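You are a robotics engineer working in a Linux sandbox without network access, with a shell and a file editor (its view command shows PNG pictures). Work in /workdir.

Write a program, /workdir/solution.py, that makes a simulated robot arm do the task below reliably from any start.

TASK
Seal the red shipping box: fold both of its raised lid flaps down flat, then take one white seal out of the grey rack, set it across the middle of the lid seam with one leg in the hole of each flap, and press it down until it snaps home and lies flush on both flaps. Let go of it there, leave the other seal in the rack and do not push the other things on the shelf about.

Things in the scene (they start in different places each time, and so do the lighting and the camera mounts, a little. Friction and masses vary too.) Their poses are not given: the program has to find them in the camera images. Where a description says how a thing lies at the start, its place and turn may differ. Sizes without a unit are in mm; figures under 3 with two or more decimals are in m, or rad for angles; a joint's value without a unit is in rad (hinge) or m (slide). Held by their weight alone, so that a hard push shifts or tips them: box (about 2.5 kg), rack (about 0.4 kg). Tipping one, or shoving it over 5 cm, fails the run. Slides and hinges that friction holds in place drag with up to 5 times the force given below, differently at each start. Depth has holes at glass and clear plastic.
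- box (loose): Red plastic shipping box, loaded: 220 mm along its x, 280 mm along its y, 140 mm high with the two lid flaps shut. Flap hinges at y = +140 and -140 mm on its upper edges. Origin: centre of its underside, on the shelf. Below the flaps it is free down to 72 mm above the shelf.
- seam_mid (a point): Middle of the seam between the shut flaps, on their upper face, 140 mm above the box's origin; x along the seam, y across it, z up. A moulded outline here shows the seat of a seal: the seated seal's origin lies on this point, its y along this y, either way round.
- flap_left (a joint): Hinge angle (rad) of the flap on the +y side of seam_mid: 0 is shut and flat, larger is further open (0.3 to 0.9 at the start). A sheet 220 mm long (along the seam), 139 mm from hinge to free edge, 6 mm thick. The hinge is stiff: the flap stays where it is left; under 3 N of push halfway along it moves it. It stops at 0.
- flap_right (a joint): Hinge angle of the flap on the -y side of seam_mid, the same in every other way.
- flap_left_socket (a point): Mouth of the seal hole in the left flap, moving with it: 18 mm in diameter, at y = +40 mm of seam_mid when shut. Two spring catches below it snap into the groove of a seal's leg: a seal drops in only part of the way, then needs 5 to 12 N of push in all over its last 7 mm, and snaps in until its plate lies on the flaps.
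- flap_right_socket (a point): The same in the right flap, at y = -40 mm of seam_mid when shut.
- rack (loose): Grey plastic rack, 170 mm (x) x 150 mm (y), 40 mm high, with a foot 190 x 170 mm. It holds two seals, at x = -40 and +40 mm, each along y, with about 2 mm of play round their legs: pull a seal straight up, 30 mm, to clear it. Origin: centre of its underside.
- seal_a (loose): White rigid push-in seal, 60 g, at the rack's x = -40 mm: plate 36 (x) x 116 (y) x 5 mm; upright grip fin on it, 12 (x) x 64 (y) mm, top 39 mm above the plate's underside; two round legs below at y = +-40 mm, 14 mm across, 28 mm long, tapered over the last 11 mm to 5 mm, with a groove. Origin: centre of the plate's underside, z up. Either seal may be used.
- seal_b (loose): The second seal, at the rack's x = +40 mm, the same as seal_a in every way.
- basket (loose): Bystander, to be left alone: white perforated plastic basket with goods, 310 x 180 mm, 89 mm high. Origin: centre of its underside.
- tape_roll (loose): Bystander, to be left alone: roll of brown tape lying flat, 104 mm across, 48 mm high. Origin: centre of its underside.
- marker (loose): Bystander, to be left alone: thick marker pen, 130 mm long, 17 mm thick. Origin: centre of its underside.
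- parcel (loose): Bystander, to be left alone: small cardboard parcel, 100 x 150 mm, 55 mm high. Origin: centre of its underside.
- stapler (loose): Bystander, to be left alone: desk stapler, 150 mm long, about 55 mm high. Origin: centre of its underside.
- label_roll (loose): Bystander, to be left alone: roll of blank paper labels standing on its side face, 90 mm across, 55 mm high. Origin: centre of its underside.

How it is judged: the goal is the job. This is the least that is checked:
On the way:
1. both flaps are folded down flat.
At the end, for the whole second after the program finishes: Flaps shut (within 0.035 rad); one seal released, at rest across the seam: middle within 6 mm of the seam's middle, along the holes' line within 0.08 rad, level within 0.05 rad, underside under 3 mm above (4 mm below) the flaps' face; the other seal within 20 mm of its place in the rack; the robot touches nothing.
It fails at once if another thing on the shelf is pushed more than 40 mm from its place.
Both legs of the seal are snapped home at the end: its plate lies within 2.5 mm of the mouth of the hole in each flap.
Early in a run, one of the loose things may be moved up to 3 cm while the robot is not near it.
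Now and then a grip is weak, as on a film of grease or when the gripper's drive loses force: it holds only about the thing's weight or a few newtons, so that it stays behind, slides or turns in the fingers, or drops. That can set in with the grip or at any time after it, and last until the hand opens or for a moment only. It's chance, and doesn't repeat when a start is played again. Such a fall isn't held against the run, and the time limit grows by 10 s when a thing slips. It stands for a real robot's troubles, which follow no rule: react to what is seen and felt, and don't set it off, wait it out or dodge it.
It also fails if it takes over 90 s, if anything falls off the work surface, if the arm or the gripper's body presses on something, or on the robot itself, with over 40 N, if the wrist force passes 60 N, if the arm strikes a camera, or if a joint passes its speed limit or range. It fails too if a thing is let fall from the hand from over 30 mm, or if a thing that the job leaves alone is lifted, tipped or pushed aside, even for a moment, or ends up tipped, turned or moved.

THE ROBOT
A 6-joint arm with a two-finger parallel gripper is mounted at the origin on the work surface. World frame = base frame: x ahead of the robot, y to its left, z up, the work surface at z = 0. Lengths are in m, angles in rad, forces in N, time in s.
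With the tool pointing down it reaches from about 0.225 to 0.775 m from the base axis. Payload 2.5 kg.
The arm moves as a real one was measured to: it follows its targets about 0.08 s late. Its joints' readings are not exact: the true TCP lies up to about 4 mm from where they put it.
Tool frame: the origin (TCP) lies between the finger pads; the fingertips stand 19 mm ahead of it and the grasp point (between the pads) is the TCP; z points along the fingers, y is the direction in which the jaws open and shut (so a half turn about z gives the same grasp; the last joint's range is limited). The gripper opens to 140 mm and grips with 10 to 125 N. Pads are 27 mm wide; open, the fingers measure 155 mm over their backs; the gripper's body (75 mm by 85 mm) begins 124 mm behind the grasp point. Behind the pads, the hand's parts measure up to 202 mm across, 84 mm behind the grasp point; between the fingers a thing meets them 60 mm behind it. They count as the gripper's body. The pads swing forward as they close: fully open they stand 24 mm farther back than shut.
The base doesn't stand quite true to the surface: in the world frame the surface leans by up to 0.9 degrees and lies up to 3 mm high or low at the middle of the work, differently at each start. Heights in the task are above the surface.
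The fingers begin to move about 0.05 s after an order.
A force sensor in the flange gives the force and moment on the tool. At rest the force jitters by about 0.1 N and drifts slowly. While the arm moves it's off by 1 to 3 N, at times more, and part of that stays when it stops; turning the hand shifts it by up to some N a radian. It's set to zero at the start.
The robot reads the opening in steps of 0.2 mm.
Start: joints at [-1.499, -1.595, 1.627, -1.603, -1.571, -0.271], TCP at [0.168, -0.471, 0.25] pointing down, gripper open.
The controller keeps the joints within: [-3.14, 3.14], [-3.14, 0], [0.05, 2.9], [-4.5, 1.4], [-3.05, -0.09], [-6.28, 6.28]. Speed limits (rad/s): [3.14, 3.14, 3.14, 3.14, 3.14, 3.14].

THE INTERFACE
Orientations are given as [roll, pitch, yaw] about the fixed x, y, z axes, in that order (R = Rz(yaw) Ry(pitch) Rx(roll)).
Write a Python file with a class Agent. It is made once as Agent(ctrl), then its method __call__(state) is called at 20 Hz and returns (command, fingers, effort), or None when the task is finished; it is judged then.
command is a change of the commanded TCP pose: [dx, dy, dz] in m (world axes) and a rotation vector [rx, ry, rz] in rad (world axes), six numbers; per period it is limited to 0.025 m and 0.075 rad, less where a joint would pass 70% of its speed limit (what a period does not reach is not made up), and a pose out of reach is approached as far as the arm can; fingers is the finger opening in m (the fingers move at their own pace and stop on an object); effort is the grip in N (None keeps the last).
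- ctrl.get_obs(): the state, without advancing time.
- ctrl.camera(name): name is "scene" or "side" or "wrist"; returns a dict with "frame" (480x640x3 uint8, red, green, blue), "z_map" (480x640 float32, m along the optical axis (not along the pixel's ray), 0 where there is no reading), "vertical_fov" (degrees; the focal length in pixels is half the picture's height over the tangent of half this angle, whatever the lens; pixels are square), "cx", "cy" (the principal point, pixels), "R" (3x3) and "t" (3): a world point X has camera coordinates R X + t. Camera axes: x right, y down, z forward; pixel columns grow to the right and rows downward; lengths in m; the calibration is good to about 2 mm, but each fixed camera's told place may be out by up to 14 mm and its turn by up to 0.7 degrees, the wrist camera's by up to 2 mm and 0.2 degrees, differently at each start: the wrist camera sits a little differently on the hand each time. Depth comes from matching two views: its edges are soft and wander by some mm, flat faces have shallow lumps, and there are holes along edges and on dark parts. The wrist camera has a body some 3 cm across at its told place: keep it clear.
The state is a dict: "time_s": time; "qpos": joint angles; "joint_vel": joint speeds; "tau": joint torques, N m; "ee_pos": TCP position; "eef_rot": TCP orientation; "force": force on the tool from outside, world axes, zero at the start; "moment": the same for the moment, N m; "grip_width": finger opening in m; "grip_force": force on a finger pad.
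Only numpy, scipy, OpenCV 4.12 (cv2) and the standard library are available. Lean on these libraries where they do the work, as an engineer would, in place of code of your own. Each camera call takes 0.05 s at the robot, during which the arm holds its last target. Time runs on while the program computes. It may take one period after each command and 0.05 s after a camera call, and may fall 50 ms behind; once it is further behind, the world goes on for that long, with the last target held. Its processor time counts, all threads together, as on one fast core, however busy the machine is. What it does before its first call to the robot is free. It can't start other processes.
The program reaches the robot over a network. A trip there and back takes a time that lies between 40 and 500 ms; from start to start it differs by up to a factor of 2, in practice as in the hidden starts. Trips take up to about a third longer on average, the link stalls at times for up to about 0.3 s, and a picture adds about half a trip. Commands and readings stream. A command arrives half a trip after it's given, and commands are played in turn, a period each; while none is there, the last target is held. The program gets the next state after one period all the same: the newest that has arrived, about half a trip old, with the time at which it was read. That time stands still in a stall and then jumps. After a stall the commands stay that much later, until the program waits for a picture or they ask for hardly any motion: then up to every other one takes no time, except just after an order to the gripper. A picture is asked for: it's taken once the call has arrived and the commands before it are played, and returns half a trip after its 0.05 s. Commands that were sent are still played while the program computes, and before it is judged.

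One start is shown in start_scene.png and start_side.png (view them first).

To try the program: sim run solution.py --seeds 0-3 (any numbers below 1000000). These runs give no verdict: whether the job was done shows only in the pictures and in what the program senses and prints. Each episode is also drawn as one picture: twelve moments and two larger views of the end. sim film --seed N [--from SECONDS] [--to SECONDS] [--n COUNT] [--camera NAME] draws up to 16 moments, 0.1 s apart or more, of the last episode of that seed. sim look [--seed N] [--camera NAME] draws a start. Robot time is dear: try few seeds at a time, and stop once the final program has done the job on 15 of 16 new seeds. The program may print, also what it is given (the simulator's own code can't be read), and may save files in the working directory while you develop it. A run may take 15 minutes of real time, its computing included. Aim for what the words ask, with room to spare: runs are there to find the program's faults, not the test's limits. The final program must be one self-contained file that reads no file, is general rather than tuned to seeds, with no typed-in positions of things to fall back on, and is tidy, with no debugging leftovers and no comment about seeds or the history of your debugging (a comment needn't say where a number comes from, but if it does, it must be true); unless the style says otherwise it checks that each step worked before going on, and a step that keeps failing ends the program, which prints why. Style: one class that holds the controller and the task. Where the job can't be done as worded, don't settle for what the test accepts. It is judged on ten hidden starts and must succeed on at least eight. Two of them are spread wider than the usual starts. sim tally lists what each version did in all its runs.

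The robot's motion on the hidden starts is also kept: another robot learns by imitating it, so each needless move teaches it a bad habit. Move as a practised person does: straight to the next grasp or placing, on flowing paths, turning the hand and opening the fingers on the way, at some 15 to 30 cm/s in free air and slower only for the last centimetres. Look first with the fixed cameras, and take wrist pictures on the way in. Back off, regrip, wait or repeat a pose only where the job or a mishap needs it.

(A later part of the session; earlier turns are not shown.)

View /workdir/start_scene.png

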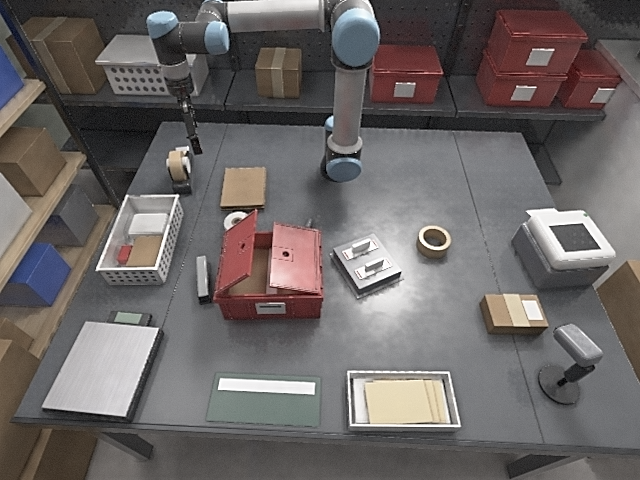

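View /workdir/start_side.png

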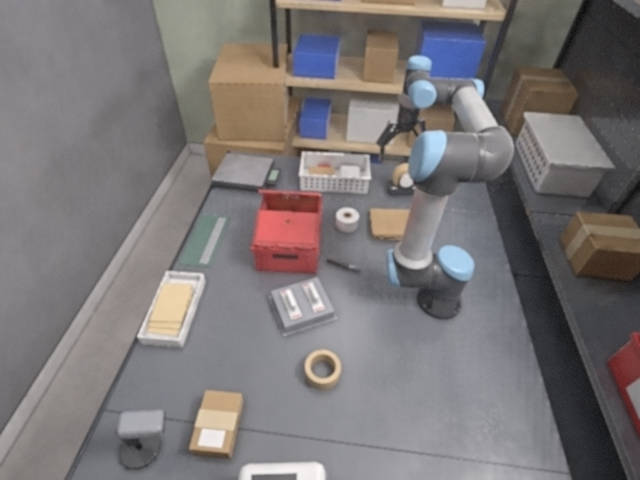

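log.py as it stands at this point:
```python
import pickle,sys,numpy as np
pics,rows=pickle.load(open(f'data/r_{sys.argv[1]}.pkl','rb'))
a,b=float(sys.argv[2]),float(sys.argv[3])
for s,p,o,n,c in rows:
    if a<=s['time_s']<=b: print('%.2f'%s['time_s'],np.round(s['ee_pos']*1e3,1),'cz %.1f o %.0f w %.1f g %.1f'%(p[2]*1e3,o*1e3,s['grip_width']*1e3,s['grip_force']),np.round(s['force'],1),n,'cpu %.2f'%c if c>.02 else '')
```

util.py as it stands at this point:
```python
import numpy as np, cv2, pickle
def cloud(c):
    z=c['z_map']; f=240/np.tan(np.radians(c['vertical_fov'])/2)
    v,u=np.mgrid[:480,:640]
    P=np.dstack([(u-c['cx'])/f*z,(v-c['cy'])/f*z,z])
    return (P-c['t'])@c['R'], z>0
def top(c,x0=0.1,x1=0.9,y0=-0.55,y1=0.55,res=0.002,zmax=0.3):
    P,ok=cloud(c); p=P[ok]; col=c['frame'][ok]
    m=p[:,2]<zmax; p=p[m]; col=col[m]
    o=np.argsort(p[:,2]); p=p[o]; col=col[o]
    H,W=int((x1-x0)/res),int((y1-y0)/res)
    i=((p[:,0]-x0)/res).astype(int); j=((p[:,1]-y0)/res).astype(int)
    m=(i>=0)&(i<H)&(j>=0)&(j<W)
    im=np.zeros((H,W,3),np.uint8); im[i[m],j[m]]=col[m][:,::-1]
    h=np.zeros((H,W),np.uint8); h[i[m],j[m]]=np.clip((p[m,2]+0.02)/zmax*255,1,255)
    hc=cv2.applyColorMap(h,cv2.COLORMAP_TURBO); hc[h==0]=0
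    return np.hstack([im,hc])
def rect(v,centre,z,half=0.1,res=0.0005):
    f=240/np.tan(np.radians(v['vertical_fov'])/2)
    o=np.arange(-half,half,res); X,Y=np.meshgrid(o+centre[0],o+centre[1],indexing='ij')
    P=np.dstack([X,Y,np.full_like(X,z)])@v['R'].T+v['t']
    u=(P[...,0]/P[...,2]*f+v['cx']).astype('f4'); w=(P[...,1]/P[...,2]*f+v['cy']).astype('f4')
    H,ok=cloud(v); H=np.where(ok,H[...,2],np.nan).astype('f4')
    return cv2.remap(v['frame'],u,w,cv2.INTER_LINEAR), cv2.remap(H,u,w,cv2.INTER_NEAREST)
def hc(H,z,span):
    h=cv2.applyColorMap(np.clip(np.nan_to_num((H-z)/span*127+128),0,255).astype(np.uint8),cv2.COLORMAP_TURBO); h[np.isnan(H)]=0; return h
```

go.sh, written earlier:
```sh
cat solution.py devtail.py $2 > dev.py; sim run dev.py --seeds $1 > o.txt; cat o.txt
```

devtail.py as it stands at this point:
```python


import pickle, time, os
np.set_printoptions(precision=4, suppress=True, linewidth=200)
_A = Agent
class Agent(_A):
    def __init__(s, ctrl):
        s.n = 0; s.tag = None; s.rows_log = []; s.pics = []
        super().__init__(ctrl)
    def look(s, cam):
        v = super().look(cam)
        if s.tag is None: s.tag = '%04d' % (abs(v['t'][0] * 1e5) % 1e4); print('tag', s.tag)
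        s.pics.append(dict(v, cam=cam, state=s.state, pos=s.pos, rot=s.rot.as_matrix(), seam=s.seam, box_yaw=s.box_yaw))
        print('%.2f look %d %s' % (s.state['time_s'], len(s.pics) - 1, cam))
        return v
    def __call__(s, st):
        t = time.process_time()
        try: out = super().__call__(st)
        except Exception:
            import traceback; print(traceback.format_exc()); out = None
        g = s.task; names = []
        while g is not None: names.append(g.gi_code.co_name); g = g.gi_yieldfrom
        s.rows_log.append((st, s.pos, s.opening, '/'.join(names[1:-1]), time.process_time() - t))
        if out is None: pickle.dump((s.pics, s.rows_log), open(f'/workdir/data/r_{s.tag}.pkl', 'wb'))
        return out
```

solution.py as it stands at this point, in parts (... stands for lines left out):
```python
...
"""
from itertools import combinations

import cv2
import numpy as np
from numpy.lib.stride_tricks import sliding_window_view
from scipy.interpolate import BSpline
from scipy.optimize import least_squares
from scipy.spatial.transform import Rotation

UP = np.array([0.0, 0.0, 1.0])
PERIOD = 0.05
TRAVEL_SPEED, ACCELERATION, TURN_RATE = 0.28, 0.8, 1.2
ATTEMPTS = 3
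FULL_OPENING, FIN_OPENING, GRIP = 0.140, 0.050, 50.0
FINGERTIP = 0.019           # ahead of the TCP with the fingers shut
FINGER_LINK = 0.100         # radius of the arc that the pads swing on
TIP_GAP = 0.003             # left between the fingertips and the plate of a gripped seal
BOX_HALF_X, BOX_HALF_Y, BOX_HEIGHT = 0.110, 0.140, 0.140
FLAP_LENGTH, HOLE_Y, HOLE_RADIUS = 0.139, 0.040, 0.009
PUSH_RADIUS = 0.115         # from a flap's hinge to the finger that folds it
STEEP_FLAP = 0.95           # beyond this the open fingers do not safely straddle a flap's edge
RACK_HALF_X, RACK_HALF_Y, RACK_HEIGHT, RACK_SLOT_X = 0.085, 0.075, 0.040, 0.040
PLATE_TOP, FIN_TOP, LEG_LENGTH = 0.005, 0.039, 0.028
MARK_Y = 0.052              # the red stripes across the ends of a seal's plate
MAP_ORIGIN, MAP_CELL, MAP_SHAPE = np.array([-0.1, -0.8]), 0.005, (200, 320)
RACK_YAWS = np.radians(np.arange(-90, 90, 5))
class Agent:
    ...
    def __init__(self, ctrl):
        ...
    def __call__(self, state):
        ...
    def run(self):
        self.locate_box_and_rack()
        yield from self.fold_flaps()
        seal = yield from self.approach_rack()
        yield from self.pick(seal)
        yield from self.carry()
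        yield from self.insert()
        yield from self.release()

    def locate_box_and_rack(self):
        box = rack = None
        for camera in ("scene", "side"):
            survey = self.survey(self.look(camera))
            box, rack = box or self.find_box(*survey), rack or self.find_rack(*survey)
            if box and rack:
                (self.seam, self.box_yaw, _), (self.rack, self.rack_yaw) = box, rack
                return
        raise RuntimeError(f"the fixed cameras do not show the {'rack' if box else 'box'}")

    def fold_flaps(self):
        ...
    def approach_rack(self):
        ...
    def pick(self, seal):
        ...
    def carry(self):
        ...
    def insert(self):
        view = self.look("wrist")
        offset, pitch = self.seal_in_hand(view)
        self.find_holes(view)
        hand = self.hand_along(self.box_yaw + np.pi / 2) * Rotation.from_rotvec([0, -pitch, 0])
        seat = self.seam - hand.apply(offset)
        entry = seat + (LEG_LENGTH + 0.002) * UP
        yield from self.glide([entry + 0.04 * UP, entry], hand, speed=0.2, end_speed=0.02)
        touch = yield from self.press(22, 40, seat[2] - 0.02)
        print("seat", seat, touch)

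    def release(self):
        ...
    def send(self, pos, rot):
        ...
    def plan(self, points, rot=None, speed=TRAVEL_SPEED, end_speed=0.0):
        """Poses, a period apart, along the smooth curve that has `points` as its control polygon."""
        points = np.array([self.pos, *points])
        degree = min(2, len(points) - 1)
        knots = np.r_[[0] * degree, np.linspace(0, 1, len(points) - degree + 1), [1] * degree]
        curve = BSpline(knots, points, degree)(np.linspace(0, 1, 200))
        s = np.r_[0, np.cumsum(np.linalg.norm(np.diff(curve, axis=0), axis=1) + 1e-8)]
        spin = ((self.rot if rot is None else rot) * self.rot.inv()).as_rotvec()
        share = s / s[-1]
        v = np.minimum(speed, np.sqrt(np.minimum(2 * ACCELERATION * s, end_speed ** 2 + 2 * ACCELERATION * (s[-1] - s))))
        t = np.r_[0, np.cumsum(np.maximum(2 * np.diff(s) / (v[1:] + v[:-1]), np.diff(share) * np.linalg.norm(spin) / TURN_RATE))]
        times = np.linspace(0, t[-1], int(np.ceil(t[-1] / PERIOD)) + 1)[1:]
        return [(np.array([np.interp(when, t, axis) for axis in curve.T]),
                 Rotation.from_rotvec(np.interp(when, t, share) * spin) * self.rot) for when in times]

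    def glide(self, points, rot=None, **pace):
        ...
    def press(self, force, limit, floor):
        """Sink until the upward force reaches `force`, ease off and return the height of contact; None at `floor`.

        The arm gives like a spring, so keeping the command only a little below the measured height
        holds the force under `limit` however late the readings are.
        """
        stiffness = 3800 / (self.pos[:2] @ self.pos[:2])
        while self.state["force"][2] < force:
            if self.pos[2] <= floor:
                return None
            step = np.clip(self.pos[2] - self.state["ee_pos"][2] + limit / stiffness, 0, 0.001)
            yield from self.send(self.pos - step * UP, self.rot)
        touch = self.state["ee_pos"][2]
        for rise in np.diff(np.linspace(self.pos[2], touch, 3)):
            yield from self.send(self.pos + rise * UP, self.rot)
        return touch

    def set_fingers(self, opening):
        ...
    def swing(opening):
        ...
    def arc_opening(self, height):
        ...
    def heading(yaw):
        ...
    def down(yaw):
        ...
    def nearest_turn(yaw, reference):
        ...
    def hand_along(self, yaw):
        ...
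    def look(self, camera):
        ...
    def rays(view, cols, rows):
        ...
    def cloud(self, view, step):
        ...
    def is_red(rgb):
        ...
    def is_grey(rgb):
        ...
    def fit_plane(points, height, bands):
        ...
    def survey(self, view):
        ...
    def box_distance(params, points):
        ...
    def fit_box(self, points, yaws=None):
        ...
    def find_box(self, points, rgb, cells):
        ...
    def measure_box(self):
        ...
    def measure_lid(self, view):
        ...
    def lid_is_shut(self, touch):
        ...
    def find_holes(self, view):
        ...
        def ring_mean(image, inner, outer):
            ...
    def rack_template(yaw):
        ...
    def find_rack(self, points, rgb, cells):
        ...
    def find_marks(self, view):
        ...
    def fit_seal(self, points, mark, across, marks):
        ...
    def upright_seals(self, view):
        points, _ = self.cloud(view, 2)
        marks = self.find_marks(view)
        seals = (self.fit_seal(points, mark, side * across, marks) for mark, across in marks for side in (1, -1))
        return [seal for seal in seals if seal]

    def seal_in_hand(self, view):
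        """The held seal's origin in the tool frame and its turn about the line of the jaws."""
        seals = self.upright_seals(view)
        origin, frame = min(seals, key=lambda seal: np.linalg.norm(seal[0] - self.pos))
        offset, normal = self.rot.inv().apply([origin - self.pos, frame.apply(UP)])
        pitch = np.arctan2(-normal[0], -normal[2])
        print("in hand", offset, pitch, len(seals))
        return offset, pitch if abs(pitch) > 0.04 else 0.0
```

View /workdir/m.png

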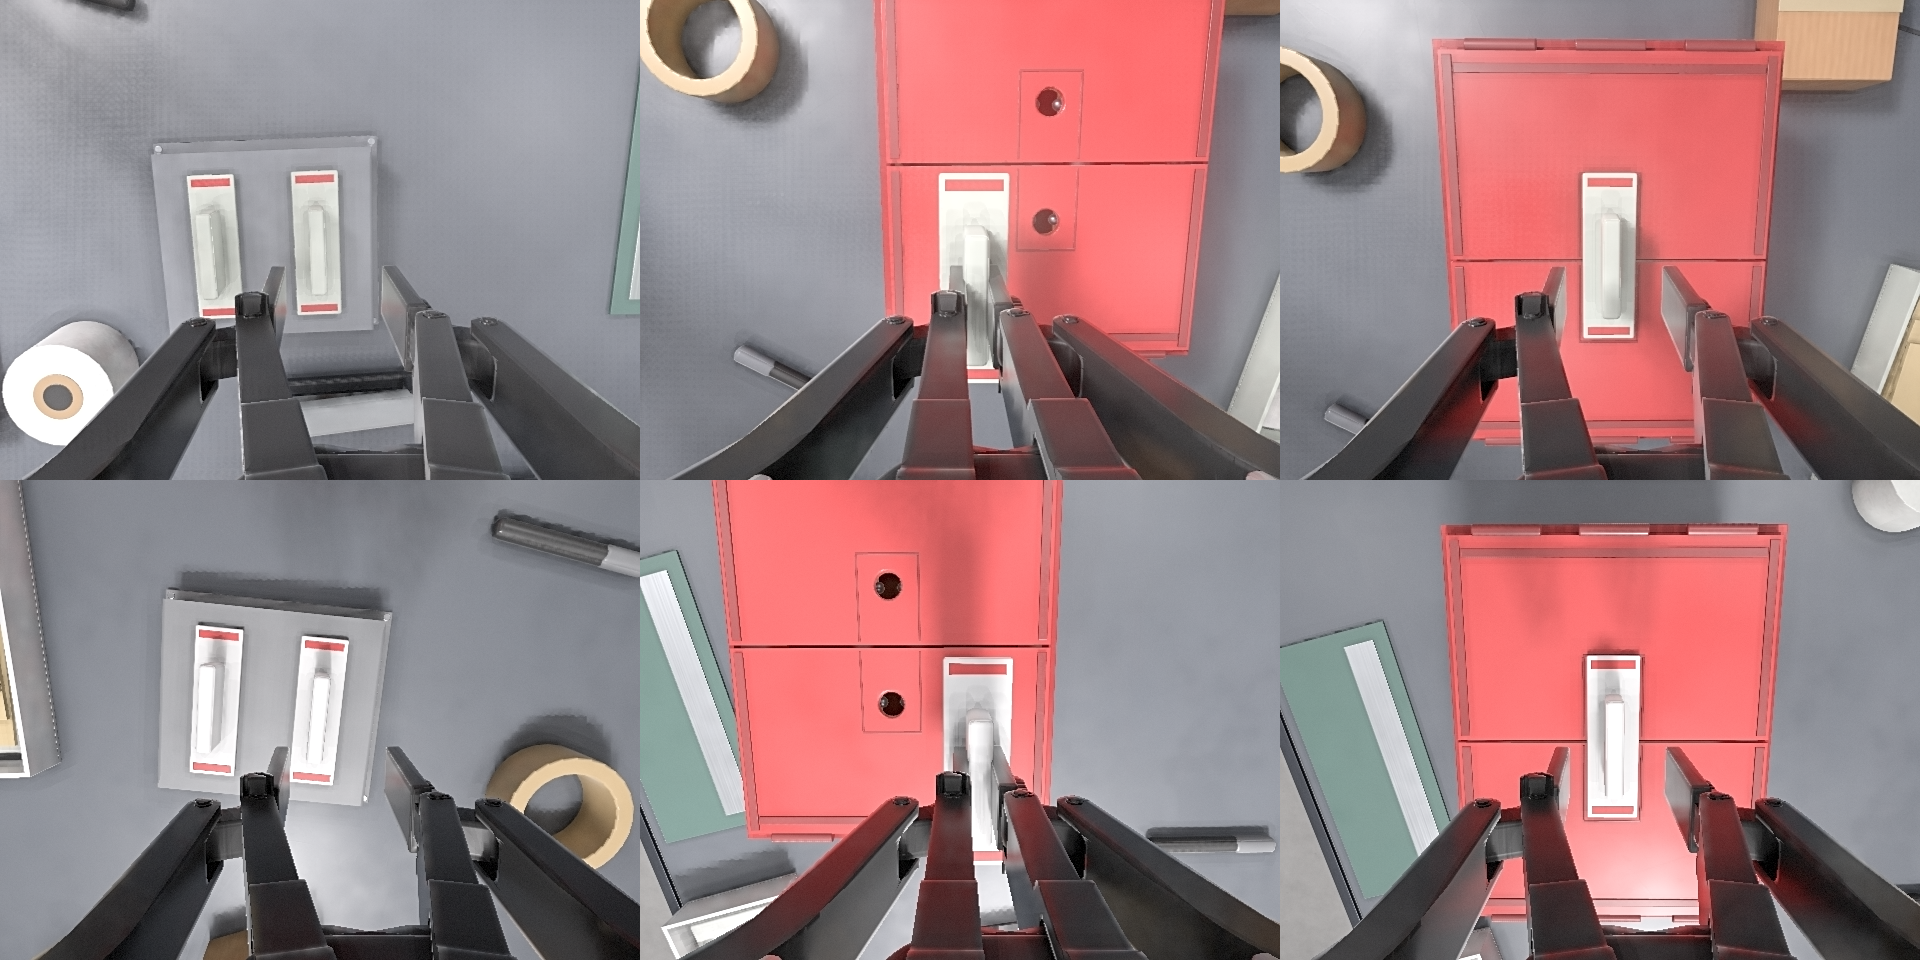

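```bash
cd /workdir; python - <<'E'
s=open('solution.py').read()
def rep(a,b):
    global s
    assert s.count(a)==1,(a,s.count(a)); s=s.replace(a,b)
def between(a,b,new):
    global s
    i=s.index(a); j=s.index(b,i); s=s[:i]+new+s[j:]
rep("from scipy.optimize","from scipy.ndimage import uniform_filter1d\nfrom scipy.optimize")
rep('''        self.locate_box_and_rack()
''','''        self.note_camera_mount()
        self.locate_box_and_rack()
''')
rep('''        yield from self.carry()
        yield from self.insert()
        yield from self.release()
''','''        yield from self.carry()
        if self.state["grip_width"] < 0.005:
            self.opening = FULL_OPENING
            yield from self.glide([self.pos + 0.07 * UP])
            self.look("wrist"); self.look("scene")
            raise RuntimeError("LOST")
        yield from self.insert()
        yield from self.release()

    def note_camera_mount(self):
        """With the arm at rest, note the tool's pose in the wrist camera's frame: later pictures catch it still moving."""
        view = self.look("wrist")
        self.mount = view["R"] @ self.pos + view["t"], Rotation.from_matrix(view["R"]) * self.rot
''')
between("        return [(np.array([np.interp(when","    def glide",'''        samples = np.column_stack([np.interp(times, t, column) for column in (*curve.T, share)])
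        samples = np.vstack([np.r_[self.pos, 0], samples, samples[-1]])
        return [(row[:3], Rotation.from_rotvec(row[3] * spin) * self.rot) for row in uniform_filter1d(samples, 3, axis=0, mode="nearest")]

''')
rep("3800 / (self.pos[:2] @ self.pos[:2])","7000 / np.linalg.norm(self.pos[:2])")
rep('''        touch = yield from self.press(22, 40, seat[2] - 0.02)
''','''        touch = yield from self.press(22, 42, seat[2] + 0.006)
        if touch is None:
            touch = yield from self.press(22, 33, seat[2] - 0.02)
''')
rep('''        origin, frame = min(seals, key=lambda seal: np.linalg.norm(seal[0] - self.pos))
        offset, normal = self.rot.inv().apply([origin - self.pos, frame.apply(UP)])
''','''        tcp, hand = (self.mount[0] - view["t"]) @ view["R"], Rotation.from_matrix(view["R"].T) * self.mount[1]
        origin, frame = min(seals, key=lambda seal: np.linalg.norm(seal[0] - tcp))
        offset, normal = hand.inv().apply([origin - tcp, frame.apply(UP)])
''')
rep('''        points, _ = self.cloud(view, 2)
        marks''','''        points, rgb = self.cloud(view, 2)
        points = points[self.is_grey(rgb) & (rgb[:, 1] > 100)]
        marks''')
open('solution.py','w').write(s)
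d=open('devtail.py').read()
d=d.replace("if s.tag is None:","if s.tag is None and cam == 'scene':").replace("        print('%.2f look","        0 and print('%.2f look")
open('devtail.py','w').write(d)
E
sh go.sh 10-21 | grep -v drawn
```

```text
seed 10: ran (17.06 s, 0.47 s of it while the program computed)
  peaks (forces smoothed over 0.04 s; joint_speed as a share of its limit): {'wrist_N': 35.57, 'joint_speed': 0.51}
  printed:
    tag 5153
    lid -0.004465418842657245 0.020496670771590904
    in hand [-0.0006 -0.0004  0.0282] -0.0009751708360750215 1
    lid -0.005336063347879956
    holes [[ 0.4678 -0.2942  0.1375]
     [ 0.5618 -0.2582  0.1375]
     [ 0.5783 -0.1802  0.1375]] [np.float32(0.20685673), np.float32(0.4322338), np.float32(0.46675348)]
    hole shift [ 0.0072 -0.02    0.    ] 0.004572495509869989 0.07972609359550985
    seat [ 0.5696 -0.2197  0.1657] 0.165284293709908
    [ 0.5701 -0.2192  0.137 ] [(array([-0.0003, -0.0005,  0.    ]), array([-0.0026,  0.0163, -0.2103])), (array([-0.0003, -0.0005,  0.0001]), array([ 0.0026, -0.0161,  2.9313]))] -0.20846521837998733
seed 11: ran (21.3 s, 0.31 s of it while the program computed)
  peaks (forces smoothed over 0.04 s; joint_speed as a share of its limit): {'wrist_N': 33.13, 'joint_speed': 0.35}
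  printed:
    tag 9198
    lid -0.004915043057046537 0.02014986972902343
    in hand [-0.0005  0.0016  0.0276] 0.0037483269618645457 1
    lid -0.009296326154799948
    holes [[ 0.5887 -0.2891  0.1371]
     [ 0.6107 -0.2126  0.1371]
     [ 0.6972 -0.3061  0.1371]] [np.float32(0.4639721), np.float32(0.3133235), np.float32(0.10178089)]
    hole shift [-0.0075  0.0302  0.    ] 0.004006072629730351 0.07960056532462567
    seat [ 0.6011 -0.2517  0.1647] 0.16506017323508235
    [ 0.5997 -0.2508  0.1376] [(array([-0.0006, -0.001 , -0.0001]), array([-0.0038,  0.0134, -0.281 ])), (array([-0.0004, -0.0005, -0.0002]), array([ 0.0045, -0.0115,  2.8606]))] -0.28002528283152484
seed 12: ran (21.12 s, 0.39 s of it while the program computed)
  peaks (forces smoothed over 0.04 s; joint_speed as a share of its limit): {'wrist_N': 34.08, 'joint_speed': 0.52}
  printed:
    tag 0423
    lid 0.0022106820904379734 0.01696740940820151
    in hand [0.0006 0.0006 0.0253] -0.012164387421145461 1
    lid 0.0018832951059268074
    holes [[0.5656 0.1461 0.1415]
     [0.5806 0.2241 0.1415]
     [0.6666 0.0881 0.1415]
     [0.6711 0.2781 0.1415]] [np.float32(0.47855997), np.float32(0.465384), np.float32(0.09839153), np.float32(0.2138648)]
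    hole shift [-0.0035  0.002   0.    ] 0.0057218529088388925 0.07942921376924238
    seat [0.5724 0.1846 0.1668] 0.16702232741294415
    [0.5731 0.1851 0.1423] [(array([ 0.0002, -0.0006, -0.    ]), array([0.014 , 0.0109, 2.9489])), (array([ 0.0002, -0.0005, -0.    ]), array([-0.0135, -0.0119, -0.1927]))] -0.18998828791871603
seed 13: ran (19.57 s, 0.48 s of it while the program computed)
  peaks (forces smoothed over 0.04 s; joint_speed as a share of its limit): {'wrist_N': 37.22, 'joint_speed': 0.39}
  printed:
    tag 6194
    lid -0.0002823469153202182 0.017929830491750127
    in hand [0.0005 0.0019 0.0256] -0.011349909974129324 1
    lid -0.001311496406890177
    holes [[0.5229 0.0819 0.1399]
     [0.5344 0.1609 0.1399]] [np.float32(0.4531908), np.float32(0.44216633)]
    hole shift [0.0018 0.0055 0.    ] 0.0006738042900521768 0.07983263743607623
    seat [0.5267 0.1212 0.1656] 0.16578099751641567
    [0.5286 0.1214 0.1404] [(array([ 0.0001, -0.0005, -0.0002]), array([ 0.004 , -0.0054,  2.9983])), (array([ 0.0001, -0.001 , -0.0003]), array([-0.0041,  0.0057, -0.1433]))] -0.14455426712782882
seed 14: ran (23.17 s, 2.52 s of it while the program computed)
  peaks (forces smoothed over 0.04 s; joint_speed as a share of its limit): {'wrist_N': 39.28, 'joint_speed': 0.49}
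  printed:
    tag 6282
    lid 0.0012674306503175341 0.017571951442493156
    in hand [-0.      0.001   0.0261] -0.012793411251352553 1
    lid -6.616061584866807e-05
    holes [[0.4171 0.2027 0.1404]
     [0.5006 0.1487 0.1404]
     [0.5176 0.0712 0.1404]] [np.float32(0.10239792), np.float32(0.24261332), np.float32(0.38245344)]
    hole shift [0.0005 0.0023 0.    ] 0.0006983038757190918 0.07934261150226908
    seat [0.5081 0.1097 0.1665] 0.16568484501748412
    [0.5091 0.1099 0.1403] [(array([-0.0006, -0.0003, -0.0002]), array([ 0.0107, -0.0045, -2.9263])), (array([-0.0007,  0.0002, -0.0002]), array([-0.0115,  0.0018,  0.2153]))] 0.21593484468944757
seed 15: ran (18.15 s, 3.8 s of it while the program computed)
  peaks (forces smoothed over 0.04 s; joint_speed as a share of its limit): {'wrist_N': 35.28, 'joint_speed': 0.38}
  printed:
    tag 4487
    lid -0.0035421498458766045 0.017734134695727082
    Giving up: LOST.
seed 16: ran (22.54 s, 2.48 s of it while the program computed)
  peaks (forces smoothed over 0.04 s; joint_speed as a share of its limit): {'wrist_N': 39.08, 'joint_speed': 0.5}
  printed:
    tag 5772
    lid 0.0006408406637712638 0.01576025352712752
    in hand [-0.0004  0.0004  0.0248] -0.006009383701281608 1
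    lid 0.0014723287642034524
    holes [[0.4831 0.2081 0.1433]
     [0.4906 0.2866 0.1433]] [np.float32(0.44676304), np.float32(0.44391584)]
    hole shift [-0.0012  0.0027  0.    ] -0.008336798168537801 0.0788574663554441
    seat [0.4865 0.2478 0.1682] 0.16732220412821294
    [0.4868 0.2473 0.1437] [(array([-0.0003, -0.0008, -0.0002]), array([0.0142, 0.0103, 3.0444])), (array([-0.0003,  0.0002, -0.0002]), array([-0.0156, -0.0064, -0.0972]))] -0.09525227741876652
seed 17: ran (18.94 s, 0.76 s of it while the program computed)
  peaks (forces smoothed over 0.04 s; joint_speed as a share of its limit): {'wrist_N': 34.78, 'joint_speed': 0.46}
  printed:
    tag 5576
    lid -0.004244486433440419 0.018255828850029254
    in hand [-0.0004  0.0008  0.0257] -0.010029973792830578 1
    lid -0.0037603091824475318
    holes [[ 0.6017 -0.1695  0.1413]
     [ 0.6082 -0.09    0.1413]] [np.float32(0.46489716), np.float32(0.45682907)]
    hole shift [-0.0022 -0.0188  0.    ] 0.001614018776375098 0.0797652806677191
    seat [ 0.6056 -0.1302  0.1671] 0.16656770117068062
    [ 0.6049 -0.1297  0.1406] [(array([-0.0003, -0.0004,  0.0001]), array([ 0.0098,  0.0093, -0.0842])), (array([-0.0003,  0.0001,  0.    ]), array([-0.0102, -0.0117,  3.0574]))] -0.0815795465364686
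seed 18: ran (20.47 s, 1.15 s of it while the program computed)
  peaks (forces smoothed over 0.04 s; joint_speed as a share of its limit): {'wrist_N': 39.98, 'joint_speed': 0.4}
  printed:
    tag 7101
    lid -0.0006480356437496015 0.017772131122240003
    in hand [0.001  0.0001 0.0253] -0.005684037452379828 1
    lid -0.002102399580521855
    holes [[0.5716 0.1086 0.1441]
     [0.5916 0.1856 0.1441]
     [0.6721 0.0516 0.1441]] [np.float32(0.38942003), np.float32(0.37901592), np.float32(0.07372236)]
    hole shift [0.     0.0005 0.    ] -0.0007499194224100947 0.07955501241279522
    seat [0.5813 0.1462 0.1694] 0.16991420663654222
    [0.5816 0.1471 0.1444] [(array([-0.0002, -0.0005,  0.0002]), array([0.0039, 0.0036, 2.8873])), (array([-0.0002, -0.0006,  0.0001]), array([-0.0033, -0.005 , -0.2543]))] -0.25412474955563424
seed 19: ran (23.41 s, 0.78 s of it while the program computed)
  peaks (forces smoothed over 0.04 s; joint_speed as a share of its limit): {'wrist_N': 36.88, 'joint_speed': 0.5}
  printed:
    tag 6751
    lid -0.0003449923060858777 0.017545856099665254
    in hand [ 0.0007 -0.0005  0.0293] 0.013071731314124504 1
    lid -0.0016235012431666212
    holes [[0.4177 0.3499 0.1437]
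     [0.4202 0.3389 0.1437]
     [0.4982 0.2164 0.1437]
     [0.5197 0.2924 0.1437]
     [0.6052 0.1599 0.1437]] [np.float32(0.08144665), np.float32(0.09395838), np.float32(0.4589448), np.float32(0.48063278), np.float32(0.08179712)]
    hole shift [-0.0012 -0.0005  0.    ] -0.003303780251997679 0.0789825930189684
    seat [0.5092 0.2535 0.173 ] 0.17264584211961337
    [0.509  0.2544 0.1442] [(array([-0.0002, -0.    , -0.0003]), array([-0.004 ,  0.0149,  2.8692])), (array([-0.0002,  0.    , -0.0003]), array([ 0.004 , -0.0166, -0.2724]))] -0.2756909692705589
seed 20: ran (20.16 s, 0.34 s of it while the program computed)
  peaks (forces smoothed over 0.04 s; joint_speed as a share of its limit): {'wrist_N': 36.1, 'joint_speed': 0.44}
  printed:
    tag 4669
    lid 0.002381042599380389 0.017521630028992163
    in hand [0.0009 0.0004 0.0257] -0.015755302148077934 1
    lid -0.000431704032281887
    holes [[0.5388 0.1867 0.1404]
     [0.5393 0.1072 0.1404]] [np.float32(0.44616222), np.float32(0.44093466)]
    hole shift [-0.0012  0.0053  0.    ] -0.009971003184887191 0.07950157231149584
    seat [0.5386 0.146  0.1661] 0.16571342918965495
    [0.5391 0.1469 0.1405] [(array([ 0.0003, -0.001 , -0.0001]), array([ 0.0168,  0.0155, -3.13  ])), (array([ 0.0003, -0.0011, -0.0001]), array([-0.0168, -0.0149,  0.0116]))] 0.006289225252706698
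seed 21: ran (19.16 s, 0.47 s of it while the program computed)
  peaks (forces smoothed over 0.04 s; joint_speed as a share of its limit): {'wrist_N': 31.92, 'joint_speed': 0.5}
  printed:
    tag 3550
    lid -0.000797271698842212 0.017783389013217864
    in hand [-0.0008  0.0009  0.0261] 0.019064346795604793 1
    lid 0.0002617373345888893
    holes [[ 0.6328 -0.2727  0.141 ]
     [ 0.6523 -0.1952  0.141 ]
     [ 0.7343 -0.3112  0.141 ]] [np.float32(0.4774561), np.float32(0.49291086), np.float32(0.09061718)]
    hole shift [-0.0017  0.0048  0.    ] 0.005024322067762765 0.07991558045838121
    seat [ 0.6432 -0.2349  0.167 ] 0.16691162542670976
    [ 0.6426 -0.2339  0.1411] [(array([-0.0004, -0.0002, -0.0001]), array([-0.0175,  0.0183, -0.2474])), (array([-0.0005, -0.0006, -0.0001]), array([ 0.0172, -0.0179,  2.8942]))] -0.2464961126449956
12 run
```

```bash
cd /workdir; python log.py 4487 7 30 | grep -E "set_f|carry"; python - <<'E'
import pickle,numpy as np
for t in '5153 9198 0423 6194 6282 4487 5772 5576 7101 6751 4669 3550'.split():
    pics,rows=pickle.load(open(f'data/r_{t}.pkl','rb'))
    g=[(s['grip_force'],s['grip_width']) for s,p,o,n,c in rows if n.startswith(('carry','insert'))]
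    g=np.array(g); print(t,g.min(0).round(4),g.max(0).round(4),[(round(s['time_s'],1),round(c,2)) for s,p,o,n,c in rows if c>0.08], round(rows[-1][0]['time_s'],1))
E
grep "seed 15 dr" o.txt
```

```bash
cd /workdir; cp $(grep "seed 15 dr" o.txt | awk '{print $NF}') m.png
```

View /workdir/m.png

```text
12.95 [697.7 147.1  79.7] cz 67.1 o 0 w 49.9 g 0.0 [ 0.4 -0.5 -1.2] pick/set_fingers 
13.00 [697.7 147.   74. ] cz 67.1 o 0 w 49.9 g 0.0 [ 0.7 -0.4 -0.6] pick/set_fingers 
13.05 [697.7 147.   70.2] cz 67.1 o 0 w 49.9 g 0.0 [-0.   0.3  0.2] pick/set_fingers 
13.10 [697.8 147.   68.1] cz 67.1 o 0 w 49.9 g 0.0 [ 0.2 -0.5  0.4] pick/set_fingers 
13.15 [697.9 147.   67.1] cz 67.1 o 0 w 49.9 g 0.0 [0.1 0.1 0.8] pick/set_fingers 
13.20 [697.9 147.   66.9] cz 67.1 o 0 w 42.1 g 0.0 [-0.1  0.1  1.1] pick/set_fingers 
13.25 [698. 147.  67.] cz 67.1 o 0 w 29.7 g 0.0 [-0.  -0.4  1. ] pick/set_fingers 
13.30 [698. 147.  67.] cz 67.1 o 0 w 17.2 g 0.0 [ 0.4 -0.2  0.8] pick/set_fingers 
13.35 [698.2 147.   67.3] cz 67.4 o 0 w 10.1 g 50.5 [ 1.3 -0.4  1.5] carry/glide 
13.40 [698.1 147.   67.2] cz 68.7 o 0 w 10.1 g 50.8 [-0.5 -0.2  1.5] carry/glide 
13.45 [698.1 147.   67.2] cz 71.7 o 0 w 10.1 g 50.8 [-0.3 -0.4  1.9] carry/glide 
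13.50 [698.1 147.   67.2] cz 76.6 o 0 w 10.1 g 50.8 [-0.5 -0.3  2. ] carry/glide 
13.55 [698.1 147.   67.2] cz 83.6 o 0 w 10.1 g 50.9 [-0.2 -0.4  1.5] carry/glide 
13.59 [698.  147.1  67.2] cz 92.5 o 0 w 11.3 g 20.7 [-0.2 -0.2 -0.5] carry/glide 
13.65 [697.9 147.   67.9] cz 103.4 o 0 w 11.7 g 5.3 [-0.3 -0.2 -0.7] carry/glide 
13.70 [697.8 147.   69.7] cz 116.0 o 0 w 11.7 g 4.4 [-0.4 -1.3 -1.8] carry/glide 
13.75 [697.8 147.   73.1] cz 129.5 o 0 w 11.7 g 4.0 [-0.2 -0.3 -1.6] carry/glide 
13.80 [697.7 147.   78.5] cz 143.5 o 0 w 11.7 g 3.5 [ 0.2 -0.4 -0.5] carry/glide 
13.85 [697.8 147.   86. ] cz 157.4 o 0 w 11.7 g 3.0 [-0.1  0.2 -1.5] carry/glide 
13.90 [697.8 147.   95.4] cz 171.4 o 0 w 11.7 g 2.3 [-1.   0.3 -1.3] carry/glide 
13.95 [697.8 147.  106.7] cz 185.3 o 0 w 2.1 g 0.0 [-0.5  0.8 -1. ] carry/glide 
13.99 [697.9 147.  117.3] cz 198.3 o 0 w 0.0 g 0.0 [ 0.   0.1 -1. ] carry/glide 
14.04 [698.1 147.  130.8] cz 209.4 o 0 w 0.0 g 0.0 [-0.5  1.1 -0.3] carry/glide 
14.10 [698.1 147.1 147.1] cz 217.7 o 0 w 0.0 g 0.0 [-0.7 -0.1 -1.3] carry/glide 
14.15 [698.2 147.  161.1] cz 223.6 o 0 w 0.0 g 0.0 [ 0.6  0.7 -0.2] carry/glide 
14.20 [698.2 146.8 175.1] cz 227.9 o 0 w 0.0 g 0.0 [-0.1  0.7  0.5] carry/glide 
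14.25 [698.  145.4 188.6] cz 231.2 o 0 w 0.0 g 0.0 [ 1.4 -0.3  1.9] carry/glide 
14.29 [697.6 142.2 199.1] cz 233.7 o 0 w 0.0 g 0.0 [1.7 1.6 1.1] carry/glide 
14.35 [696.6 133.7 211.3] cz 235.7 o 0 w 0.0 g 0.0 [2.1 2.1 2.1] carry/glide 
14.40 [695.3 123.1 219.1] cz 237.2 o 0 w 0.0 g 0.0 [0.9 1.4 1.3] carry/glide 
14.45 [693.7 110.7 224.7] cz 238.4 o 0 w 0.0 g 0.0 [0.4 1.9 2. ] carry/glide 
14.50 [691.9  97.5 228.7] cz 239.4 o 0 w 0.0 g 0.0 [ 0.2 -0.1  1.3] carry/glide 
14.55 [690.2  84.  231.9] cz 240.1 o 0 w 0.0 g 0.0 [-0.6 -1.1  1.1] carry/glide 
14.60 [688.5  70.4 234.3] cz 240.6 o 0 w 0.0 g 0.0 [ 0.7 -0.8  0.1] carry/glide 
14.64 [687.   58.9 235.8] cz 240.9 o 0 w 0.0 g 0.0 [ 0.5 -0.8 -0.1] carry/glide 
14.70 [685.   42.9 237.6] cz 241.0 o 0 w 0.0 g 0.0 [1.  0.2 0.9] carry/glide 
14.75 [683.2  29.1 238.7] cz 241.0 o 0 w 0.0 g 0.0 [ 0.9 -2.5  0.9] carry/glide 
14.80 [681.4  15.3 239.6] cz 240.9 o 0 w 0.0 g 0.0 [ 0.9 -0.3  1.5] carry/glide 
14.85 [679.7   1.5 240.2] cz 240.7 o 0 w 0.0 g 0.0 [ 1.3 -1.   0.6] carry/glide 
14.90 [677.9 -12.3 240.7] cz 240.4 o 0 w 0.0 g 0.0 [ 0.4 -0.3  0.8] carry/glide 
14.95 [676.2 -26.1 240.9] cz 240.0 o 0 w 0.0 g 0.0 [ 2.4 -1.   0.2] carry/glide 
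15.00 [674.4 -40.  241.1] cz 239.5 o 0 w 0.0 g 0.0 [ 2.  -0.   0.7] carry/glide 
15.05 [672.7 -53.8 241.1] cz 238.9 o 0 w 0.0 g 0.0 [ 1.5 -1.   0.8] carry/glide 
15.10 [670.9 -67.6 240.9] cz 238.3 o 0 w 0.0 g 0.0 [ 2.2 -1.2  1.4] carry/glide 
15.15 [669.1 -81.4 240.7] cz 237.8 o 0 w 0.0 g 0.0 [ 1.7 -0.7  0.3] carry/glide 
15.20 [667.4 -95.2 240.3] cz 237.3 o 0 w 0.0 g 0.0 [ 2.  -0.6 -0.6] carry/glide 
15.25 [ 665.6 -109.   239.9] cz 237.0 o 0 w 0.0 g 0.0 [ 1.  -0.7  1.1] carry/glide 
15.30 [ 663.9 -122.7  239.4] cz 236.7 o 0 w 0.0 g 0.0 [ 1.3 -2.2  0.6] carry/glide 
15.35 [ 662.2 -135.7  238.8] cz 236.5 o 0 w 0.0 g 0.0 [ 0.5 -1.4  1.4] carry/glide 
15.40 [ 660.7 -147.6  238.2] cz 236.4 o 0 w 0.0 g 0.0 [ 1.7 -1.7  2.5] carry/glide 
15.45 [ 659.4 -157.8  237.7] cz 236.4 o 0 w 0.0 g 0.0 [ 1.  -1.7  2. ] carry/glide 
5153 [4.97017e+01 1.01000e-02] [5.26591e+01 1.01000e-02] [(0.0, 3.38), (10.7, 0.34)] 15.4
9198 [4.94938e+01 1.01000e-02] [5.28739e+01 1.01000e-02] [(0.0, 3.56), (13.8, 0.3)] 19.6
0423 [4.97045e+01 1.01000e-02] [5.35885e+01 1.01000e-02] [(0.0, 3.36), (13.8, 0.25)] 19.5
6194 [4.99936e+01 1.01000e-02] [5.30638e+01 1.01000e-02] [(0.0, 3.75), (9.0, 0.1), (12.8, 0.32)] 18.0
6282 [5.05443e+01 1.01000e-02] [5.39597e+01 1.01000e-02] [(0.0, 2.77), (11.5, 0.28), (15.1, 0.27), (21.4, 0.17)] 21.4
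4487 [0. 0.] [5.08681e+01 1.17000e-02] [(0.0, 4.6), (11.7, 0.14)] 16.2
5772 [4.95306e+01 1.01000e-02] [5.36804e+01 1.01000e-02] [(0.0, 2.66), (11.9, 0.51), (15.7, 0.17)] 20.9
5576 [5.0191e+01 1.0100e-02] [5.34928e+01 1.01000e-02] [(0.0, 3.39), (8.5, 0.57), (12.1, 0.21)] 17.3
7101 [4.90578e+01 1.01000e-02] [5.30312e+01 1.01000e-02] [(0.0, 1.1), (10.1, 0.11), (14.0, 0.22)] 18.8
6751 [3.56655e+01 9.70000e-03] [5.91469e+01 1.08000e-02] [(0.0, 1.16), (15.6, 0.23)] 21.7
4669 [4.96311e+01 1.01000e-02] [5.32197e+01 1.01000e-02] [(0.0, 1.02), (9.3, 0.11), (13.1, 0.24)] 18.5
3550 [4.93062e+01 1.01000e-02] [5.20294e+01 1.01000e-02] [(0.0, 0.84), (12.4, 0.24)] 17.5
seed 15 drawn, picture: /workdir/pics/film_20_15.png
```

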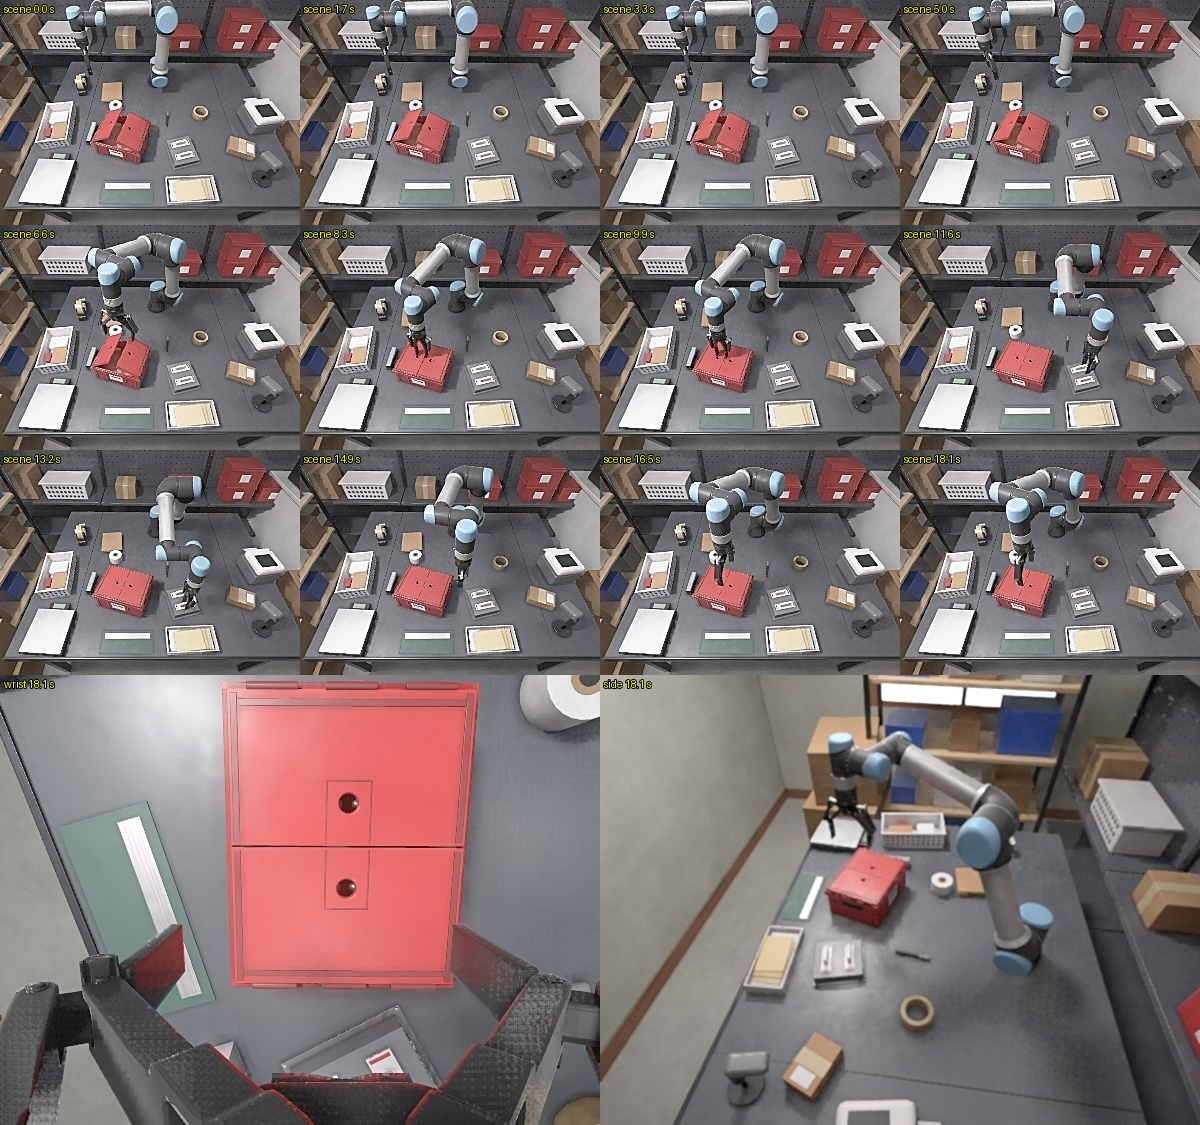

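```bash
cd /workdir; python log.py 6751 7 30 | grep -E "set_f|carry|insert" | awk 'NR>7' | cut -c1-100 | awk 'NR<30 || NR%4==0'; cat > t2.py <<'E'
from util import *; import time,cProfile,pstats
from solution import *
pics,rows=pickle.load(open('data/r_4487.pkl','rb'))
class C:
    def camera(s,n): return pics[1]
    def get_obs(s): return rows[0][0]
a=Agent(C())
t=time.process_time()
cProfile.run('a.locate_box_and_rack()','p.out'); print(time.process_time()-t)
pstats.Stats('p.out').sort_stats('tottime').print_stats(8)
E
python t2.py | cut -c1-150; env | grep -i thread
```

```text
12.84 [ 443.8 -252.4   65. ] cz 65.0 o 0 w 27.6 g 0.0 [-1.4 -1.6 -0.1] pick/set_fingers 
12.90 [ 443.8 -252.5   65. ] cz 65.0 o 0 w 13.1 g 1.4 [-0.3 -1.7  0.7] pick/set_fingers 
12.95 [ 444.  -252.6   65.2] cz 65.4 o 0 w 10.1 g 50.8 [-1.3 -1.8  1.7] carry/glide 
12.99 [ 444.  -252.6   65.2] cz 66.7 o 0 w 10.1 g 50.8 [-1.5 -1.2  1.9] carry/glide 
13.05 [ 444.  -252.6   65.2] cz 69.6 o 0 w 10.1 g 50.8 [-1.8 -1.4  2.1] carry/glide 
13.10 [ 444.  -252.6   65.2] cz 74.5 o 0 w 10.1 g 50.8 [-1.5 -1.3  2. ] carry/glide 
13.15 [ 444.  -252.6   65.2] cz 81.3 o 0 w 10.1 g 50.8 [-1.7 -1.6  2.2] carry/glide 
13.20 [ 443.9 -252.6   65.2] cz 90.1 o 0 w 10.1 g 50.7 [-0.9 -1.4  0.4] carry/glide 
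13.25 [ 443.8 -252.4   65.4] cz 100.8 o 0 w 10.1 g 50.4 [-1.3 -1.2 -1. ] carry/glide 
13.29 [ 443.7 -252.4   66.1] cz 113.2 o 0 w 10.1 g 50.4 [-1.4 -1.4 -1.4] carry/glide 
13.34 [ 443.7 -252.3   68.1] cz 126.7 o 0 w 10.1 g 50.4 [-1.7 -1.3 -2.7] carry/glide 
13.40 [ 443.6 -252.3   72.7] cz 140.5 o 0 w 10.1 g 50.4 [-2.2 -1.6 -2.5] carry/glide 
13.45 [ 443.6 -252.2   78.7] cz 154.3 o 0 w 10.1 g 50.4 [-0.7 -2.1 -2.3] carry/glide 
13.50 [ 443.6 -252.3   86.7] cz 168.1 o 0 w 10.1 g 50.4 [-0.7 -2.  -2.4] carry/glide 
13.55 [ 443.6 -252.3   96.6] cz 182.0 o 0 w 10.1 g 50.4 [-1.4 -2.8 -3.1] carry/glide 
13.60 [ 443.7 -252.4  108.3] cz 195.4 o 0 w 10.1 g 50.4 [-2.8 -2.5 -2.8] carry/glide 
13.65 [ 443.8 -252.4  121.2] cz 207.1 o 0 w 10.1 g 50.4 [-1.1 -1.4 -1.3] carry/glide 
13.70 [ 443.9 -252.5  134.8] cz 216.3 o 0 w 10.1 g 50.4 [-1.3 -1.8 -0.5] carry/glide 
13.74 [ 443.9 -252.5  146.4] cz 222.9 o 0 w 10.1 g 50.4 [-2.  -0.6 -2.3] carry/glide 
13.80 [ 444.  -252.6  162.5] cz 227.7 o 0 w 10.1 g 50.4 [-1.2 -1.5 -1.9] carry/glide 
13.85 [ 444.  -252.4  176.3] cz 231.5 o 0 w 10.1 g 50.4 [-0.7 -2.2 -1.7] carry/glide 
13.90 [ 444.4 -251.1  189.8] cz 234.5 o 0 w 10.1 g 50.4 [-2.1 -3.2 -1.5] carry/glide 
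13.94 [ 445.1 -248.   200.1] cz 237.0 o 0 w 10.1 g 50.4 [-1.3 -2.4 -0.9] carry/glide 
14.00 [ 447.2 -239.7  212.1] cz 239.1 o 0 w 10.1 g 50.4 [-1.2 -4.1 -0.4] carry/glide 
14.05 [ 449.7 -229.4  219.9] cz 240.8 o 0 w 10.1 g 50.4 [-0.6 -2.7 -1. ] carry/glide 
14.10 [ 452.5 -217.4  225.6] cz 242.2 o 0 w 10.1 g 50.4 [-1.6 -1.7 -1. ] carry/glide 
14.15 [ 455.5 -204.6  229.9] cz 243.5 o 0 w 10.1 g 50.4 [-0.6 -0.7 -0.6] carry/glide 
14.20 [ 458.5 -191.5  233.2] cz 244.5 o 0 w 10.1 g 50.4 [-1.5 -1.4 -0.9] carry/glide 
14.25 [ 461.6 -178.3  235.9] cz 245.3 o 0 w 10.1 g 50.4 [-0.5 -1.  -0.8] carry/glide 
14.40 [ 471.1 -138.3  241.6] cz 247.1 o 0 w 10.1 g 50.4 [-1.1 -3.  -0.7] carry/glide 
14.60 [483.8 -84.7 245.7] cz 247.9 o 0 w 10.1 g 50.4 [-1.6 -0.6 -1.5] carry/glide 
14.79 [496.  -33.1 247.5] cz 247.6 o 0 w 10.1 g 50.4 [-1.8 -1.8  0.1] carry/glide 
14.99 [508.8  20.7 247.9] cz 246.3 o 0 w 10.1 g 50.4 [-0.6 -1.2 -0.6] carry/glide 
15.20 [522.1  76.7 247.1] cz 244.5 o 0 w 10.1 g 50.4 [-2.6 -0.  -0.4] carry/glide 
15.40 [534.8 130.1 245.6] cz 243.6 o 0 w 10.1 g 50.4 [-1.6 -1.9 -1.6] carry/glide 
16.02 [547.  182.3 243.4] cz 243.5 o 0 w 9.7 g 55.8 [-1.4 -1.5 -1.8] insert/glide 
16.23 [547.  182.4 243.4] cz 242.2 o 0 w 9.7 g 55.8 [-1.5 -1.6 -1.6] insert/glide 
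16.43 [543.5 189.  243.1] cz 232.4 o 0 w 9.7 g 55.8 [-1.  -2.8 -1.2] insert/glide 
16.62 [529.  216.5 239.6] cz 209.3 o 0 w 9.7 g 55.8 [-0.9 -2.  -1.7] insert/glide 
16.82 [513.6 245.6 223.4] cz 203.0 o 0 w 9.7 g 55.8 [-3.5 -0.6 -0.7] insert/press 
17.02 [509.  253.4 204.5] cz 202.0 o 0 w 9.7 g 55.8 [-1.2 -1.4 -2.5] insert/press 
17.23 [509.2 253.5 202.9] cz 199.5 o 0 w 9.7 g 55.8 [-1.3 -1.7 -0.8] insert/press 
17.43 [509.2 253.5 200.4] cz 197.0 o 0 w 9.7 g 55.8 [-2.3 -1.1 -1.5] insert/press 
17.62 [509.2 253.5 199. ] cz 195.6 o 0 w 9.7 g 55.8 [-1.7 -1.3 -1.5] insert/press 
17.82 [509.2 253.5 196.1] cz 192.7 o 0 w 9.7 g 55.8 [-1.4 -1.5 -1.5] insert/press 
18.02 [509.2 253.5 194.3] cz 190.9 o 0 w 9.7 g 55.8 [-1.7 -1.9 -1. ] insert/press 
18.22 [509.2 253.5 192.2] cz 188.8 o 0 w 9.7 g 55.8 [-1.5 -1.7 -1.2] insert/press 
18.42 [509.2 253.5 189.8] cz 186.4 o 0 w 9.7 g 55.8 [-1.4 -1.7 -1.4] insert/press 
18.62 [509.2 253.5 187.9] cz 184.5 o 0 w 9.7 g 55.8 [-1.6 -1.9 -1.1] insert/press 
18.82 [509.2 253.5 185.5] cz 182.1 o 0 w 9.7 g 55.8 [-1.5 -1.2 -1.5] insert/press 
19.02 [509.2 253.5 183.4] cz 180.0 o 0 w 9.7 g 55.9 [-1.4 -1.4 -1.2] insert/press 
19.23 [509.2 253.6 181.5] cz 178.8 o 0 w 9.7 g 56.2 [-2.  -1.1  1.3] insert/press 
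19.42 [509.2 253.7 179.5] cz 176.8 o 0 w 9.7 g 56.3 [-2.3 -0.1  2.5] insert/press 
19.62 [509.4 253.8 178.4] cz 175.7 o 0 w 9.7 g 56.8 [-3.2 -0.2  7.4] insert/press 
19.82 [509.5 253.7 177.1] cz 174.4 o 0 w 9.7 g 56.8 [-3.1 -1.5  7.3] insert/press 
20.02 [509.3 253.5 175.5] cz 172.8 o 0 w 9.7 g 56.4 [-2.8 -2.2  2.7] insert/press 
20.23 [509.1 253.6 173.7] cz 171.0 o 0 w 9.7 g 55.8 [-0.9  0.3 -2.5] insert/press 
20.43 [509.3 253.8 172.8] cz 170.1 o 0 w 9.7 g 57.9 [-8.5  0.2 16.7] insert/press 
20.62 [509.3 253.9 172.6] cz 172.6 o 50 w 9.7 g 59.4 [-14.9  -1.9  31. ] release/set_fingers 
20.82 [509.2 253.9 172.8] cz 172.6 o 50 w 9.7 g 57.5 [-7.6 -0.1 13.1] release/set_fingers 
1.153102084
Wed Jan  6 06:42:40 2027    p.out

         7244 function calls (7184 primitive calls) in 0.761 seconds

   Ordered by: internal time
   List reduced from 284 to 8 due to restriction <8>

   ncalls  tottime  percall  cumtime  percall filename:lineno(function)
        1    0.584    0.584    0.673    0.673 /workdir/solution.py:408(find_rack)
        1    0.087    0.087    0.087    0.087 {built-in method numpy._core._multiarray_umath.c_einsum}
        1    0.020    0.020    0.024    0.024 /workdir/solution.py:255(rays)
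        1    0.019    0.019    0.063    0.063 /workdir/solution.py:289(survey)
        1    0.015    0.015    0.040    0.040 /workdir/solution.py:260(cloud)
       86    0.006    0.000    0.007    0.000 /workdir/solution.py:301(box_distance)
        1    0.002    0.002    0.024    0.024 /workdir/solution.py:330(find_box)
```

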